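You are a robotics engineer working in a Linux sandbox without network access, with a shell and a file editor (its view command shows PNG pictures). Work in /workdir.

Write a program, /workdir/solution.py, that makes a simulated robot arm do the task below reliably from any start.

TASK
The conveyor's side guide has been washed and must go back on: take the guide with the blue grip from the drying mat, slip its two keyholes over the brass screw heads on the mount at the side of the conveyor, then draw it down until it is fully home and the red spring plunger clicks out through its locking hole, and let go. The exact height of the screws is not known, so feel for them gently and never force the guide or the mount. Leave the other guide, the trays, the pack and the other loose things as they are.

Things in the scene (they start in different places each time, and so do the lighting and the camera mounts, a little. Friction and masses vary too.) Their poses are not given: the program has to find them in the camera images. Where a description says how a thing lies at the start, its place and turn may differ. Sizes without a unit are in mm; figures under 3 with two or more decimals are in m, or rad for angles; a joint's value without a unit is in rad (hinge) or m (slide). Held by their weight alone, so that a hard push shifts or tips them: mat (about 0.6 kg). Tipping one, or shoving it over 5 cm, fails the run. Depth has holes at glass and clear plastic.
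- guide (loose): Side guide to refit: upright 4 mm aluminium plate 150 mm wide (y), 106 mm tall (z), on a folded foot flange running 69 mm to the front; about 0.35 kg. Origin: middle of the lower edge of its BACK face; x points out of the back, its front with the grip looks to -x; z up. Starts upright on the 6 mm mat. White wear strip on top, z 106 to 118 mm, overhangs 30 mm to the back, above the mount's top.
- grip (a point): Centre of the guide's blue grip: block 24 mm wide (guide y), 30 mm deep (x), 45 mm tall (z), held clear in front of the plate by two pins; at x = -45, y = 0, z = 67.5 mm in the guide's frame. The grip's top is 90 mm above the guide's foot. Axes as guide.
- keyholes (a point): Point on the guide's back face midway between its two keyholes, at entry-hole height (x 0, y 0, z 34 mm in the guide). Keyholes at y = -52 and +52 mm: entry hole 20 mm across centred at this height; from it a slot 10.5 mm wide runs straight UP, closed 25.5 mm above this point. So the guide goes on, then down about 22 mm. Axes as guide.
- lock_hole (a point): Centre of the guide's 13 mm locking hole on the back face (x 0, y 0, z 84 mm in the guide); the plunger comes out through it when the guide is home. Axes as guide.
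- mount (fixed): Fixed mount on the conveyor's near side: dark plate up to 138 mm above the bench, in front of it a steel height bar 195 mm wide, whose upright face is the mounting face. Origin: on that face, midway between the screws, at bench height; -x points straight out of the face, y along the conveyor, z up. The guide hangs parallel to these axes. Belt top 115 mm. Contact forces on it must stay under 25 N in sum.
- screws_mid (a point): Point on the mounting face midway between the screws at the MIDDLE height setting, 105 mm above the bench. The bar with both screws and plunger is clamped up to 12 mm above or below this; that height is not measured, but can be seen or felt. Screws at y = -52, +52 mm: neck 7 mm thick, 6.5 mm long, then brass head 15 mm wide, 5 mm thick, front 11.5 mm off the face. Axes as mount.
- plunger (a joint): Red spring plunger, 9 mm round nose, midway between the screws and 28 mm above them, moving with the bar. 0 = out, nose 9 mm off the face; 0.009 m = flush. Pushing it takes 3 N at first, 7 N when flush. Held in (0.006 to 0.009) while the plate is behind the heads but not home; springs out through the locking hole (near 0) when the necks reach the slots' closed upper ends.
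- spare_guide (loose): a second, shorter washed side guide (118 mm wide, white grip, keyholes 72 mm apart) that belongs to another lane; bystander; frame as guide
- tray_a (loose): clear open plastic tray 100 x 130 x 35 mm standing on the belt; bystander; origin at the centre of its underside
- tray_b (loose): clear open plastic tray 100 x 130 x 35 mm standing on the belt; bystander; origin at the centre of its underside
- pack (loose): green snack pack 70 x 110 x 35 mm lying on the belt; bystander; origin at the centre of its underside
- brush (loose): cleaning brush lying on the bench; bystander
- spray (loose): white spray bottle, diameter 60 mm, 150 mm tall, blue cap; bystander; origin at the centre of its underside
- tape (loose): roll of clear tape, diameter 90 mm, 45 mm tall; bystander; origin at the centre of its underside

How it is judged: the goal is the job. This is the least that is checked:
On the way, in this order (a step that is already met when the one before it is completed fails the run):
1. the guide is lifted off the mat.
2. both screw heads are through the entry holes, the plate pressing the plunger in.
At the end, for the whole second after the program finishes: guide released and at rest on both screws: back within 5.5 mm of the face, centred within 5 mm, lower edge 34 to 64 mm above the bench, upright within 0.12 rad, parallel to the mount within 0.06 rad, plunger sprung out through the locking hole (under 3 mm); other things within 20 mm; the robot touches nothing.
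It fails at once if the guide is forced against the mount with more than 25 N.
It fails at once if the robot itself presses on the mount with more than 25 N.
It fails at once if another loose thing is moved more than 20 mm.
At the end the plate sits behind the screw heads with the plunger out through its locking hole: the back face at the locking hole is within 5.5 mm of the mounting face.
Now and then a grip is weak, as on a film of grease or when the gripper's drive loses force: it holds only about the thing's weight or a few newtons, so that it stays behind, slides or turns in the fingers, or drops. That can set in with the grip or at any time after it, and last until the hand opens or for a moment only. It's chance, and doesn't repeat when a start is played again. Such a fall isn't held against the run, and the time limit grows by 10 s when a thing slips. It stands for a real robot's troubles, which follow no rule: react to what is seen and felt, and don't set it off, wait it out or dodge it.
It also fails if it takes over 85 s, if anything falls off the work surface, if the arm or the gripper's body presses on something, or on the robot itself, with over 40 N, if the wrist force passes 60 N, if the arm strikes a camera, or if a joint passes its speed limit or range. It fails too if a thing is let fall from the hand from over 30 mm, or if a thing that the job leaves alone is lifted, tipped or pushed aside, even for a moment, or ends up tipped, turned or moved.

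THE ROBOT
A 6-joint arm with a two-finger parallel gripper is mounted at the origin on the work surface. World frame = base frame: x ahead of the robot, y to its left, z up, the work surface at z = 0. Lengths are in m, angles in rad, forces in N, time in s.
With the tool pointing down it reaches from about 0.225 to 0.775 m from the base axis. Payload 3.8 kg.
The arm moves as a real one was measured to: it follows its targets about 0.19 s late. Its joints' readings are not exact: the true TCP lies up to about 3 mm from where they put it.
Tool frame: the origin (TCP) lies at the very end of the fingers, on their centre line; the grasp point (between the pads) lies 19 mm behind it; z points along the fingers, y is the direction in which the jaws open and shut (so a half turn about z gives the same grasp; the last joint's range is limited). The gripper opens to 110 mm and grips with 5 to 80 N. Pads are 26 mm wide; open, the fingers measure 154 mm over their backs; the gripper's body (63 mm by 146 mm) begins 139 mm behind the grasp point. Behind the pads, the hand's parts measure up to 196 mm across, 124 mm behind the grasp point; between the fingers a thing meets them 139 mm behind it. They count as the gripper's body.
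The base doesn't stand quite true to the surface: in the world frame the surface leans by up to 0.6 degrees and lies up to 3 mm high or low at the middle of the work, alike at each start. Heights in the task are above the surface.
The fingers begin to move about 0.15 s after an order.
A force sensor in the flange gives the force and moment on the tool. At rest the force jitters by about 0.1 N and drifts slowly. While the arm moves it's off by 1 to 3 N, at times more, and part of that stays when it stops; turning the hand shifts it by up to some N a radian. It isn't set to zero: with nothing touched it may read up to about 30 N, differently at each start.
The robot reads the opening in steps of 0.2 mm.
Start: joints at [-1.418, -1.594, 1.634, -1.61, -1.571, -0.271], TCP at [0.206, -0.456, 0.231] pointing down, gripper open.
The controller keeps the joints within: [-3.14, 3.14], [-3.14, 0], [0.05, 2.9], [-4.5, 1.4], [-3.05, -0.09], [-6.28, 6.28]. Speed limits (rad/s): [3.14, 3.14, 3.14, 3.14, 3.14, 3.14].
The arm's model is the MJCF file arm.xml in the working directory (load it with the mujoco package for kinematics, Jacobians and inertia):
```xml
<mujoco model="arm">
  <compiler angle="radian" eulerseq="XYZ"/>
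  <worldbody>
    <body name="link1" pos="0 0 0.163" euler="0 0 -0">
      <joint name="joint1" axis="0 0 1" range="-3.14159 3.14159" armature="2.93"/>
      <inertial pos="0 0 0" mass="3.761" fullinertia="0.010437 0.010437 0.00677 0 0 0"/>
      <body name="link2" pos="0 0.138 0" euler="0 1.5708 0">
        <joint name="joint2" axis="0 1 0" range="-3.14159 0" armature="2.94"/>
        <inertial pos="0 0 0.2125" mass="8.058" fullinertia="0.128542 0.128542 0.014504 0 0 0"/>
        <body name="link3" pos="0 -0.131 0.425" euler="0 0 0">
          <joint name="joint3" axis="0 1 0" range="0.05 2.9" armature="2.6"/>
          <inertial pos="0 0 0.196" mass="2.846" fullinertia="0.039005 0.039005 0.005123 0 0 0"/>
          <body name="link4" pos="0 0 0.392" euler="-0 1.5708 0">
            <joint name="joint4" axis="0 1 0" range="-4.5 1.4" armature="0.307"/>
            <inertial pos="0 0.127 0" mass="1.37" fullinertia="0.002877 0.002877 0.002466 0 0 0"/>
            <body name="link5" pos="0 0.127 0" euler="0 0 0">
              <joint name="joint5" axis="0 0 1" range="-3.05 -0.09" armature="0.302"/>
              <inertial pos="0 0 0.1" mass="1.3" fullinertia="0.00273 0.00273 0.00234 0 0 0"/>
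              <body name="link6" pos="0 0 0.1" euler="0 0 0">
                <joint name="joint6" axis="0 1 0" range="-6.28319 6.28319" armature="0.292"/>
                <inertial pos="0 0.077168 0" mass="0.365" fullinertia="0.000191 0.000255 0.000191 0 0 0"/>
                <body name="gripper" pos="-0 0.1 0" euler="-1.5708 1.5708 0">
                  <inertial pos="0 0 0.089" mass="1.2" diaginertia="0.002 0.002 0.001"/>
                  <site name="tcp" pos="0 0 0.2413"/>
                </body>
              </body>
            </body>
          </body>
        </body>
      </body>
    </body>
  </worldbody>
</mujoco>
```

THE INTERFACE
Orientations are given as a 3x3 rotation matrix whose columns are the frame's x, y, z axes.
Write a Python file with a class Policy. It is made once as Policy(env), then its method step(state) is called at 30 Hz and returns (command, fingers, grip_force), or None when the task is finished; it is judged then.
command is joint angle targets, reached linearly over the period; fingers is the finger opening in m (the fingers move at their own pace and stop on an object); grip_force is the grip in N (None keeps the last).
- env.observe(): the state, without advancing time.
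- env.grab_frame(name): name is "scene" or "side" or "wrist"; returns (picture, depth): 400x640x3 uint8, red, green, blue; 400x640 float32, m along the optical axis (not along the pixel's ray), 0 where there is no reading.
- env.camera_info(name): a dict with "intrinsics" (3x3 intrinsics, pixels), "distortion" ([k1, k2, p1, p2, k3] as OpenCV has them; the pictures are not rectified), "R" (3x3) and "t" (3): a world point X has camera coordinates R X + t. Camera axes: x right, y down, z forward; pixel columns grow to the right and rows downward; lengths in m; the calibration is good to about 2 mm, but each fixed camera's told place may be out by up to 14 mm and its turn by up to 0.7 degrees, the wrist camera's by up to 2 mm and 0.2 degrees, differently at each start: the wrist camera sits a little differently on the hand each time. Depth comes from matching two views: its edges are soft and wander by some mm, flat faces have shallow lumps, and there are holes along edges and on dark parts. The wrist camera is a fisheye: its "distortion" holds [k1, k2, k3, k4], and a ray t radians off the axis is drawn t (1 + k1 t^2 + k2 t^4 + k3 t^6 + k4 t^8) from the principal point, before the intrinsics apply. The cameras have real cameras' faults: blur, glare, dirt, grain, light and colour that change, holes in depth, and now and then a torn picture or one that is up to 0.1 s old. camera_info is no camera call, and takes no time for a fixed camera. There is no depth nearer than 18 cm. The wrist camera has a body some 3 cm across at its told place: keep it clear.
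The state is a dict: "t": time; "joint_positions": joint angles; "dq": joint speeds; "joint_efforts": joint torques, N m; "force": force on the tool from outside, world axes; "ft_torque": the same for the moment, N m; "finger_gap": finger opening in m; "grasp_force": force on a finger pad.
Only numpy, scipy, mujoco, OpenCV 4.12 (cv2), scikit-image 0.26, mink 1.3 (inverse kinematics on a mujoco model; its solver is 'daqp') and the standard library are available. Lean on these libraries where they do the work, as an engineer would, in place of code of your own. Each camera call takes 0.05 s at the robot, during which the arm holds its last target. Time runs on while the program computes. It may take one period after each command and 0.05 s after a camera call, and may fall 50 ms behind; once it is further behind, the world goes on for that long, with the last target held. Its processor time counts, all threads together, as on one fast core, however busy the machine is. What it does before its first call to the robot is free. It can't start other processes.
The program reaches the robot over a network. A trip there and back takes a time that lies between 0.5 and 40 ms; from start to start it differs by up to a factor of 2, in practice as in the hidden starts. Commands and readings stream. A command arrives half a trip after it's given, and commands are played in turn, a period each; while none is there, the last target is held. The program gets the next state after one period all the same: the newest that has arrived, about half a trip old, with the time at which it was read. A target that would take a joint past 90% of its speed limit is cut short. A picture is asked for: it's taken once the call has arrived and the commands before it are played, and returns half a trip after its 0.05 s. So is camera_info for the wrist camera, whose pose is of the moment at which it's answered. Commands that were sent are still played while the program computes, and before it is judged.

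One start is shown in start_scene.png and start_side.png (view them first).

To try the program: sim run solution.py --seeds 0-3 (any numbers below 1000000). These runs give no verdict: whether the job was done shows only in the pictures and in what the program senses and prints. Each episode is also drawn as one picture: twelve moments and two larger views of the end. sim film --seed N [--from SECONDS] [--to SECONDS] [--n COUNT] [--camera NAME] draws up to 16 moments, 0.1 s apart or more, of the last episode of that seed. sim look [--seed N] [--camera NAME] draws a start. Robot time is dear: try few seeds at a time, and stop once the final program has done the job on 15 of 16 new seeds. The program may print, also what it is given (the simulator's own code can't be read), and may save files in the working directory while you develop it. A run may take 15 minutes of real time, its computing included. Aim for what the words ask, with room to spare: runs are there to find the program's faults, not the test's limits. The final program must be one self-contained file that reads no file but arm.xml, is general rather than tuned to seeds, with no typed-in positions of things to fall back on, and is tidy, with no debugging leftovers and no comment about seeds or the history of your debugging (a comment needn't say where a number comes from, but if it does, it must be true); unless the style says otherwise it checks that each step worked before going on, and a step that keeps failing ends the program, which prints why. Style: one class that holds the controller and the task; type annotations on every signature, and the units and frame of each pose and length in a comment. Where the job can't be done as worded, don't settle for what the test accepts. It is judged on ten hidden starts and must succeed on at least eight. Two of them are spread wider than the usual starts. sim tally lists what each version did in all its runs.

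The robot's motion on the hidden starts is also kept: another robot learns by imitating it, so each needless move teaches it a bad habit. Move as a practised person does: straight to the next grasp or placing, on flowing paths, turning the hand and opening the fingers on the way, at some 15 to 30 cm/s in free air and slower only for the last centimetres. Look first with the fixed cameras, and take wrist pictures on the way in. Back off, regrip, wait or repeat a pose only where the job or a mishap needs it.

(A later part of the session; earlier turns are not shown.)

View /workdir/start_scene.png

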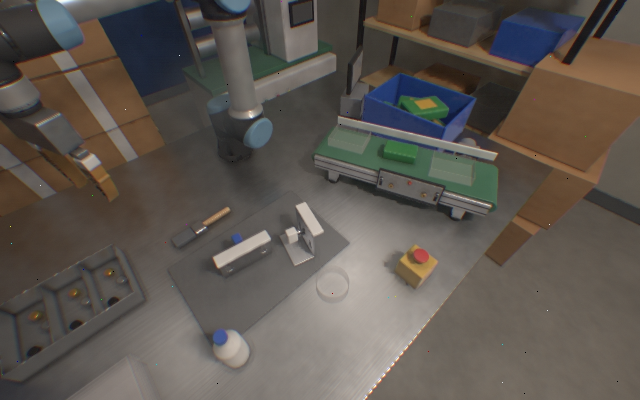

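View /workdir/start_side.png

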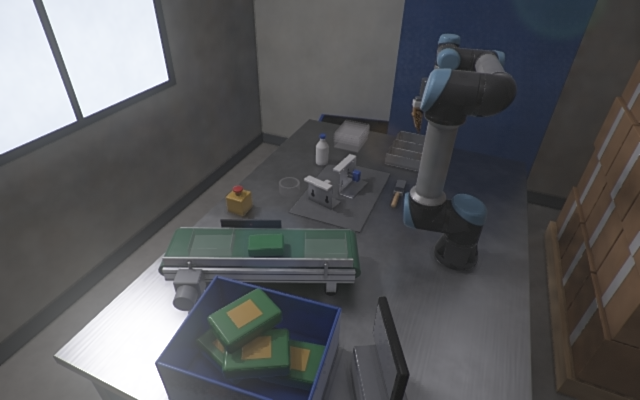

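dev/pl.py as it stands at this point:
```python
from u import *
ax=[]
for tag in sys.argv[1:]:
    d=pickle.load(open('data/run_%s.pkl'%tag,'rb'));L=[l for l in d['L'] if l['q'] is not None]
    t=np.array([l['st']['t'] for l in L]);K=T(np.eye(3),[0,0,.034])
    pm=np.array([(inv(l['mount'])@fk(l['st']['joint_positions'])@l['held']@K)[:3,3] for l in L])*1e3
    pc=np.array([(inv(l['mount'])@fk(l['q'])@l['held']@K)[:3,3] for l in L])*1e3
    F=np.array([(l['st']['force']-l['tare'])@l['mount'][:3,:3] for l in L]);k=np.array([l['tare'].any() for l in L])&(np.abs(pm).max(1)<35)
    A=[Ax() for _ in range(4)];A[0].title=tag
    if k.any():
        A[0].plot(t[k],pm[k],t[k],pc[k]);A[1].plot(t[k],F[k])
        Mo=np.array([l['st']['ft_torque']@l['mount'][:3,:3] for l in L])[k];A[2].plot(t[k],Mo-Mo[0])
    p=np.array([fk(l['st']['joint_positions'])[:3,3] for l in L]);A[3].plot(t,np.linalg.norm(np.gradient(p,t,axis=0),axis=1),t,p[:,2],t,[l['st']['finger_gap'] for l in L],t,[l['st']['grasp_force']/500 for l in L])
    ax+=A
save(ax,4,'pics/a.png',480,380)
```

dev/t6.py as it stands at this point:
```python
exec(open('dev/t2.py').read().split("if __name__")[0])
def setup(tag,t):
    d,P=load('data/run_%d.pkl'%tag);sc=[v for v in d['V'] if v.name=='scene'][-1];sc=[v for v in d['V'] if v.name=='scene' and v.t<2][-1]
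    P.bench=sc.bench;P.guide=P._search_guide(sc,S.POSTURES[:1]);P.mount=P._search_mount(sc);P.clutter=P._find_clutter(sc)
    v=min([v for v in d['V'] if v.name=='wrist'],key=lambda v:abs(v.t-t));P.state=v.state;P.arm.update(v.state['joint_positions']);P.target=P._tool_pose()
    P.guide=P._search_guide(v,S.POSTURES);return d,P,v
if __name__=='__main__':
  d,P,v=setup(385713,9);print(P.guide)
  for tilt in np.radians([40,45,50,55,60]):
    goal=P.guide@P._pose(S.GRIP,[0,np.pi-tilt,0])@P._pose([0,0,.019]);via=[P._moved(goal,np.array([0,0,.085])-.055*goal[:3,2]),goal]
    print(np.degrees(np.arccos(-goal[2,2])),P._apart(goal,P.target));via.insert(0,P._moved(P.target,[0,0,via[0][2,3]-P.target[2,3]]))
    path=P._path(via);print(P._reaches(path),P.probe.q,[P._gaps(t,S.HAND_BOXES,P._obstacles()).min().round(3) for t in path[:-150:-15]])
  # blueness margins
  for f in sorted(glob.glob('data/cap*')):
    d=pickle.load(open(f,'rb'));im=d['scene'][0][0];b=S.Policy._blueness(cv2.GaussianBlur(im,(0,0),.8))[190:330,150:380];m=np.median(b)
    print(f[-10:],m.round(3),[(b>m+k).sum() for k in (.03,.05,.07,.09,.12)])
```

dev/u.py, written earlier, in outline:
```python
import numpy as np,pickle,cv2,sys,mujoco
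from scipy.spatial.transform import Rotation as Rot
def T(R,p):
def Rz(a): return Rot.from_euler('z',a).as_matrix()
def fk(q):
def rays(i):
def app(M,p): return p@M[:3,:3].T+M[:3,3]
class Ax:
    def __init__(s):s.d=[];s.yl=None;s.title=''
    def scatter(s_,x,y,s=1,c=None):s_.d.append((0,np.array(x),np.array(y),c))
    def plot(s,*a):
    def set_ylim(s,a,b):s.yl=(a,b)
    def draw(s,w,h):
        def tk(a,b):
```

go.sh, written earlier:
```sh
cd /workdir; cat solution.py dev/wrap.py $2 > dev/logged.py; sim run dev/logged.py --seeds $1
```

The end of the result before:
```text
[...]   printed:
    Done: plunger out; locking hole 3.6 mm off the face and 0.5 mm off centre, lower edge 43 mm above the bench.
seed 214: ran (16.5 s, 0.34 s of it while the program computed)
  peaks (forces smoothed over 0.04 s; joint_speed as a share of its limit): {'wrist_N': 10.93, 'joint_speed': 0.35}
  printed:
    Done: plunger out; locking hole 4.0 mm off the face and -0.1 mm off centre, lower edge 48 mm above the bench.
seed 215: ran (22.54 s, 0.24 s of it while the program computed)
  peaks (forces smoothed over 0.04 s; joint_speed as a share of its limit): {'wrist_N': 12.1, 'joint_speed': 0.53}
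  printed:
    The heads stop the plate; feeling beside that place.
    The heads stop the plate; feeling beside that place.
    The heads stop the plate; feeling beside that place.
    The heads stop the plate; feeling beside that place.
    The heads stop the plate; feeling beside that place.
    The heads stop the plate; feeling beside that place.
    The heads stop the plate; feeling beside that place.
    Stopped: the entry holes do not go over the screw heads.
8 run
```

```bash
cd /workdir; bash dev/go.sh 203-203; bash dev/go.sh 215-215; ls pics | grep _215
```

```text
seed 203: ran (3.12 s, 0.32 s of it while the program computed)
  peaks (forces smoothed over 0.04 s; joint_speed as a share of its limit): {'wrist_N': 0.04, 'joint_speed': 0.0}
  printed:
    Stopped: the fixed cameras do not show both the guide and the mount.
    tag 375086
1 run
seed 215: ran (22.5 s, 0.13 s of it while the program computed)
  peaks (forces smoothed over 0.04 s; joint_speed as a share of its limit): {'wrist_N': 12.56, 'joint_speed': 0.53}
  printed:
    2.46 track d [ 2.  13.8 -0.5] [-5.  5. 31.] [0.86 0.  ]
    2.92 track d [-1.2 -1.6  0.2] [-7.  3. -3.] [0.96 0.01]
    6.98 track d [-0.  -1.  -0.5] [-4.  6. 11.] [0.93 0.  ]
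    6.98 mount d [2.8 5.7 8.1] [-6.  3. 30.] h 0.115
    9.78 track d [-0.1 -0.1  0.1] [ 0.  0. -2.] [0.94 0.  ]
    The heads stop the plate; feeling beside that place.
    11.88 track d [-0.1  0.1 -0. ] [ 2. -0. -2.] [0.94 0.  ]
    The heads stop the plate; feeling beside that place.
    14.03 track d [-0.1 -0.2  0.1] [-1. -1. -3.] [0.94 0.  ]
    The heads stop the plate; feeling beside that place.
    15.69 track d [-0.4 -0.  -0.1] [ 1.  4. -1.] [0.93 0.  ]
    The heads stop the plate; feeling beside that place.
    17.82 track d [-0.2 -0.1 -0. ] [ 1.  1. -1.] [0.93 0.  ]
    The heads stop the plate; feeling beside that place.
    19.49 track d [-0.4  0.1 -0.2] [ 1.  4. -1.] [0.92 0.  ]
    The heads stop the plate; feeling beside that place.
    21.18 track d [-0.4  0.  -0.2] [ 2.  4. -2.] [0.93 0.  ]
    The heads stop the plate; feeling beside that place.
    Stopped: the entry holes do not go over the screw heads.
    tag 379102
seed 215 drawn, picture: /workdir/pics/film_78_215.png
1 run
film_76_215.png
film_78_215.png
```

```bash
cd /workdir; python dev/pl.py 379102; cat > dev/t11.py <<'E'
import sys;sys.path.insert(0,'dev')
from t6 import *
d,P=load('data/run_375086.pkl');r=[]
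for v in d['V']:
    if v.name=='scene':
        P.bench=v.bench;print(P._search_mount(v) is not None,P._search_guide(v,S.POSTURES[:1]) is not None,P._turn_of(v.bench),v.bench[2,3]);sc=v
cloud=P._cloud(sc,P.bench);b=P._blueness(cv2.GaussianBlur(sc.rgb,(0,0),.8))
z=lambda a:cv2.resize(a[110:350,170:500],None,fx=2,fy=2,interpolation=0)
cv2.imwrite('pics/b.png',np.hstack([z(sc.rgb[...,::-1]),z(cv2.applyColorMap(np.clip(b*1000+60,0,255).astype('u1'),cv2.COLORMAP_TURBO)),z(cv2.applyColorMap(np.nan_to_num(np.clip((cloud[...,2]-.09)*3500,0,255)).astype('u1'),cv2.COLORMAP_TURBO))]))
E
python dev/t11.py
```

View /workdir/pics/a.png

View /workdir/pics/b.png

```text
True False [ 0.0001 -0.0066  0.    ] -0.00971515651982187
True False [-0.0001 -0.0067  0.    ] -0.009836755203041909
True False [ 0.0004 -0.0066  0.    ] -0.009521833720789491
True False [ 0.0005 -0.0065  0.    ] -0.009511985925323827
True False [-0.0001 -0.0067  0.    ] -0.009825982151724873
True False [ 0.0004 -0.0066  0.    ] -0.009544828248408284
```

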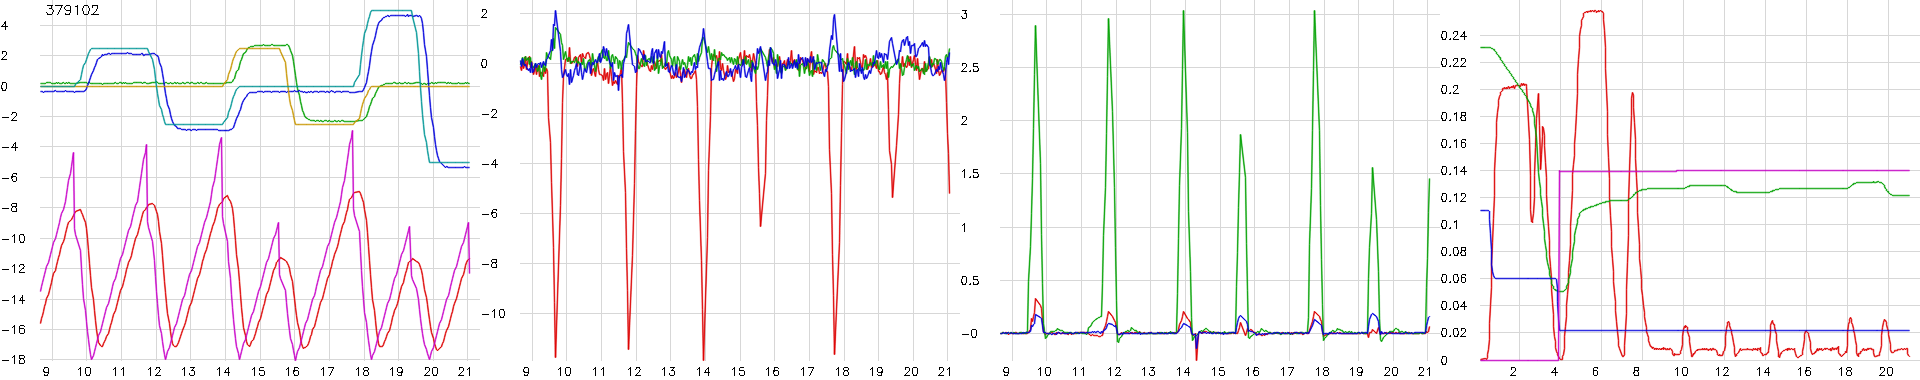

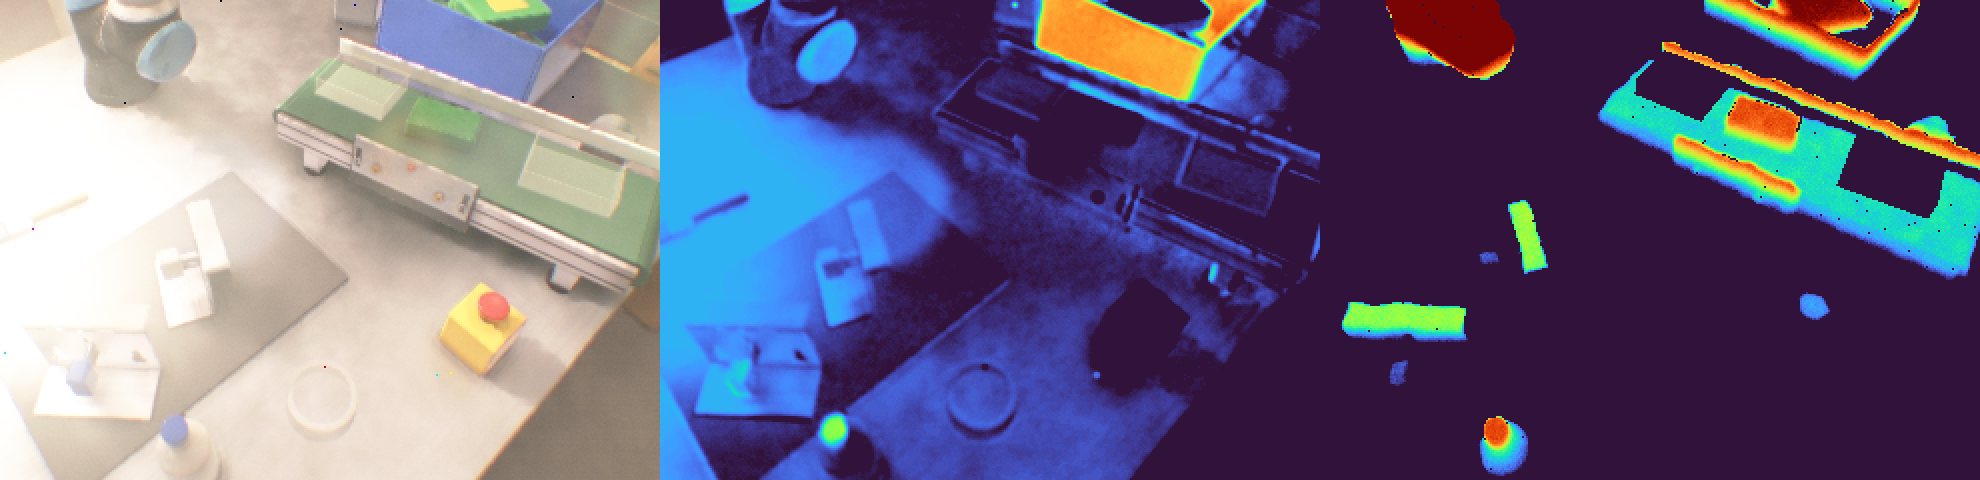

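```bash
cd /workdir; cat > dev/t12.py <<'E'
from u import *
for tag,a,b in ((379102,9.2,10.1),(379102,13.4,14.3),(336784,11.4,12.5)):
    d=pickle.load(open('data/run_%d.pkl'%tag,'rb'));K=T(np.eye(3),[0,0,.034]);M0=None
    for l in d['L']:
        if a<l['st']['t']<b:
            M=l['st']['ft_torque']@l['mount'][:3,:3];M0=M if M0 is None else M0
            print('%.2f'%l['st']['t'],((inv(l['mount'])@fk(l['st']['joint_positions'])@l['held']@K)[:3,3]*1e3).round(1),((inv(l['mount'])@fk(l['q'])@l['held']@K)[0,3]*1e3).round(1),((l['st']['force']-l['tare'])@l['mount'][:3,:3]).round(1),(M-M0).round(2))
    print()
d=pickle.load(open('data/run_379102.pkl','rb'));W=[v for v in d['V'] if v.name=='wrist']
cv2.imwrite('pics/b.png',np.hstack([cv2.resize(v.rgb[70:260,220:450,::-1],None,fx=4,fy=4,interpolation=cv2.INTER_CUBIC) for v in (W[3],W[6])]))
E
python dev/t12.py
```

View /workdir/pics/b.png

View /workdir/pics/film_78_215.png

```text
9.22 [-11.1   0.2  -0.4] -8.9 [-0.5 -0.1 -0. ] [0. 0. 0.]
9.25 [-10.8   0.2  -0.4] -8.7 [-0.3 -0.4  0. ] [ 0. -0.  0.]
9.28 [-10.5   0.2  -0.3] -8.4 [-0.3 -0.6 -0.1] [-0.   -0.01 -0.01]
9.32 [-10.2   0.2  -0.4] -8.1 [-0.5  0.   0.1] [ 0.   -0.01  0.01]
9.35 [-10.    0.2  -0.4] -7.9 [-0.1 -0.3 -0. ] [-0.   -0.   -0.01]
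9.38 [-9.7  0.2 -0.3] -7.6 [-0.4 -0.2 -0.1] [ 0.   -0.01  0.  ]
9.42 [-9.4  0.2 -0.4] -7.1 [-0.2  0.5  0.2] [ 0.   -0.01  0.01]
9.45 [-9.2  0.2 -0.4] -6.7 [-0.3  0.3  0.2] [-0.    0.02  0.  ]
9.48 [-9.   0.2 -0.4] -6.2 [-2.1  0.3  0.3] [0.01 0.48 0.01]
9.52 [-8.8  0.2 -0.4] -5.7 [-3.1  0.2  0.5] [0.04 0.81 0.02]
9.55 [-8.8  0.2 -0.4] -5.3 [-4.7  0.5  1. ] [0.14 1.12 0.07]
9.58 [-8.6  0.2 -0.4] -4.8 [-6.   0.5  0.5] [0.12 1.45 0.06]
9.62 [-8.5  0.2 -0.4] -4.3 [-7.3  1.   1.6] [0.16 1.92 0.08]
9.65 [-8.4  0.2 -0.4] -9.4 [-9.5  0.6  1.5] [0.19 2.43 0.09]
9.68 [-8.2  0.2 -0.4] -9.8 [-11.8   1.5   2.2] [0.33 2.88 0.18]
9.82 [-8.1  0.2 -0.3] -10.8 [-5.7  1.2  0.5] [0.26 1.59 0.14]
9.85 [-8.3  0.3 -0.3] -12.0 [-3.8  0.9 -0.2] [0.23 0.92 0.14]
9.88 [-8.4  0.3 -0.4] -13.0 [-1.5  0.7 -0.5] [0.12 0.46 0.07]
9.92 [-8.7  0.2 -0.3] -14.0 [-0.5  0.2 -0.4] [0.02 0.08 0.01]
9.95 [-8.9  0.2 -0.3] -14.8 [ 0.2  0.5 -0.2] [-0.01 -0.06  0.  ]
9.98 [-9.4  0.2 -0.2] -15.5 [ 0.2  0.3 -0.4] [ 0.   -0.05  0.  ]
10.02 [-10.    0.2   0. ] -16.1 [ 0.2  0.1 -0.5] [-0.   -0.03 -0.01]
10.05 [-10.8   0.2   0.2] -16.7 [ 0.1  0.3 -0.4] [ 0.   -0.02  0.  ]
10.08 [-11.7   0.2   0.4] -17.2 [ 0.7  0.2 -0.8] [-0.   -0.01 -0.01]

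13.41 [-11.1   0.2  -2.9] -8.9 [-0.2  0.  -0.6] [0. 0. 0.]
13.44 [-10.8   0.2  -2.9] -8.7 [-0.5 -0.2 -0.4] [ 0. -0.  0.]
13.47 [-10.5   0.2  -2.8] -8.4 [-0.2 -0.1 -0.2] [-0.01 -0.01  0.  ]
13.51 [-10.2   0.2  -2.9] -8.1 [-0.2  0.3 -0.3] [-0.   -0.    0.01]
13.54 [-10.    0.2  -2.9] -7.9 [-0.4  0.1 -0.3] [ 0.   -0.01  0.01]
13.57 [-9.7  0.2 -2.8] -7.6 [-0.6  0.2 -0.4] [-0.01  0.01  0.  ]
13.61 [-9.5  0.2 -2.8] -7.1 [-0.6 -0.1 -0.3] [ 0. -0.  0.]
13.64 [-9.2  0.2 -2.9] -6.7 [-0.5  0.3 -0.3] [-0.   -0.01  0.01]
13.68 [-8.9  0.2 -2.9] -6.2 [-0.4  0.4  0. ] [ 0.   -0.01  0.01]
13.71 [-8.6  0.2 -2.8] -5.7 [-0.3  0.2 -0.2] [-0. -0.  0.]
13.74 [-8.4  0.2 -2.8] -5.3 [-0.6 -0.  -0.1] [0.   0.01 0.  ]
13.78 [-8.   0.2 -2.8] -4.8 [-1.7  0.4 -0.1] [0.   0.37 0.01]
13.81 [-7.9  0.2 -2.9] -4.3 [-3.8  0.1  0.4] [0.04 0.89 0.02]
13.84 [-7.7  0.2 -2.9] -3.9 [-5.5  0.2  0.7] [0.08 1.39 0.04]
13.88 [-7.6  0.2 -2.9] -3.4 [-7.9  0.5  0.9] [0.12 1.92 0.06]
13.91 [-7.6  0.2 -2.9] -8.6 [-9.8  1.   1. ] [0.16 2.47 0.07]
13.94 [-7.4  0.1 -2.9] -9.0 [-11.8   1.    1.4] [0.2  3.04 0.1 ]
14.07 [-7.2  0.2 -2.9] -10.2 [-7.   0.5  0.1] [0.14 1.88 0.08]
14.10 [-7.4  0.3 -2.9] -11.5 [-4.3  0.7 -0.2] [0.13 1.13 0.07]
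14.13 [-7.6  0.2 -2.9] -12.7 [-2.   0.2 -0.2] [0.1  0.58 0.06]
14.17 [-7.8  0.3 -2.8] -13.7 [-0.1  0.4 -0.7] [0.   0.14 0.01]
14.20 [-8.   0.3 -2.8] -14.6 [ 0.3  0.2 -0.6] [-0.02 -0.07 -0.01]
14.23 [-8.6  0.4 -2.7] -15.3 [ 0.4  0.1 -0.6] [-0.02 -0.06 -0.01]
14.27 [-9.3  0.5 -2.5] -16.0 [ 0.4  0.6 -0.4] [-0.01 -0.04 -0.01]

11.43 [-13.2   0.1  -0.2] -11.1 [-0.1  0.2  0. ] [0. 0. 0.]
11.47 [-12.9   0.1  -0.2] -10.8 [-0.  -0.  -0.7] [ 0.01  0.   -0.  ]
11.50 [-12.7   0.1  -0.2] -10.5 [ 0.   0.1 -0.3] [0.01 0.   0.  ]
11.53 [-12.4   0.1  -0.2] -10.3 [-0.1 -0.3 -0.5] [ 0.01  0.01 -0.  ]
11.57 [-12.1   0.1  -0.2] -10.0 [ 0.1  0.1 -0.2] [ 0.01  0.01 -0.  ]
11.60 [-11.8   0.1  -0.2] -9.7 [ 0.  -0.2 -0.2] [0.01 0.   0.  ]
11.63 [-11.6   0.1  -0.2] -9.5 [-0.1 -0.2 -0. ] [ 0.  0. -0.]
11.67 [-11.3   0.1  -0.2] -9.2 [ 0.  -0.1 -0.7] [ 0.01 -0.    0.  ]
11.70 [-11.1   0.1  -0.2] -8.9 [ 0.1 -0.1 -0.4] [ 0.01 -0.   -0.  ]
11.73 [-10.8   0.1  -0.2] -8.7 [-0.  -0.  -0.3] [ 0.01 -0.   -0.01]
11.77 [-10.5   0.1  -0.2] -8.4 [-0.1 -0.1  0. ] [ 0.    0.   -0.01]
11.80 [-10.2   0.1  -0.2] -8.1 [-0.  -0.1 -0.2] [ 0.  0. -0.]
11.83 [-10.    0.1  -0.2] -7.9 [-0.  -0.5  0.1] [ 0.  0. -0.]
11.87 [-9.7  0.1 -0.2] -7.6 [ 0.1  0.3 -0. ] [ 0.01  0.   -0.01]
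11.90 [-9.4  0.1 -0.2] -7.1 [ 0.  -0.1 -0.2] [ 0.01  0.01 -0.  ]
11.93 [-9.2  0.2 -0.2] -6.7 [ 0.2  0.1 -0.3] [ 0.01  0.01 -0.  ]
11.97 [-8.9  0.2 -0.2] -6.2 [0.2 0.2 0.2] [ 0.  0. -0.]
12.00 [-8.6  0.1 -0.2] -5.7 [ 0.1 -0.2  0.3] [ 0.01  0.01 -0.  ]
12.03 [-8.4  0.1 -0.2] -5.3 [-1.2  0.1  0.3] [0.02 0.32 0.01]
12.07 [-8.2  0.1 -0.2] -4.8 [-3.2  0.4  0.4] [0.09 0.75 0.08]
12.10 [-8.   0.1 -0.2] -4.3 [-3.   0.7  0.6] [0.09 0.78 0.08]
12.13 [-7.7  0.1 -0.2] -3.9 [-3.4  0.2  0.5] [0.1  0.8  0.08]
12.17 [-7.3  0.1 -0.2] -3.4 [-3.6  0.2  0.8] [0.1  0.83 0.08]
12.20 [-6.9  0.1 -0.2] -2.9 [-3.8  0.2  0.7] [0.1  0.86 0.07]
12.23 [-6.5  0.1 -0.2] -2.5 [-4.   0.3  0.8] [0.1  0.91 0.08]
12.27 [-6.   0.1 -0.2] -2.1 [-3.9  0.4  0.7] [0.1  0.94 0.07]
12.30 [-5.6  0.1 -0.2] -1.7 [-4.2  0.6  0.4] [0.11 0.98 0.08]
12.33 [-5.2  0.1 -0.2] -1.5 [-4.9  0.2  0.6] [0.1  1.   0.08]
12.37 [-4.8  0.1 -0.2] -1.2 [-4.9  0.4  0.9] [0.11 1.05 0.08]
12.40 [-4.3  0.1 -0.2] -1.0 [-5.   0.2  0.7] [0.11 1.08 0.08]
12.43 [-3.9  0.1 -0.3] -0.9 [-4.6  0.2  0.6] [0.1  1.11 0.08]
12.47 [-3.5  0.  -0.2] -0.8 [-5.3  0.1  0.7] [0.1  1.15 0.08]
```

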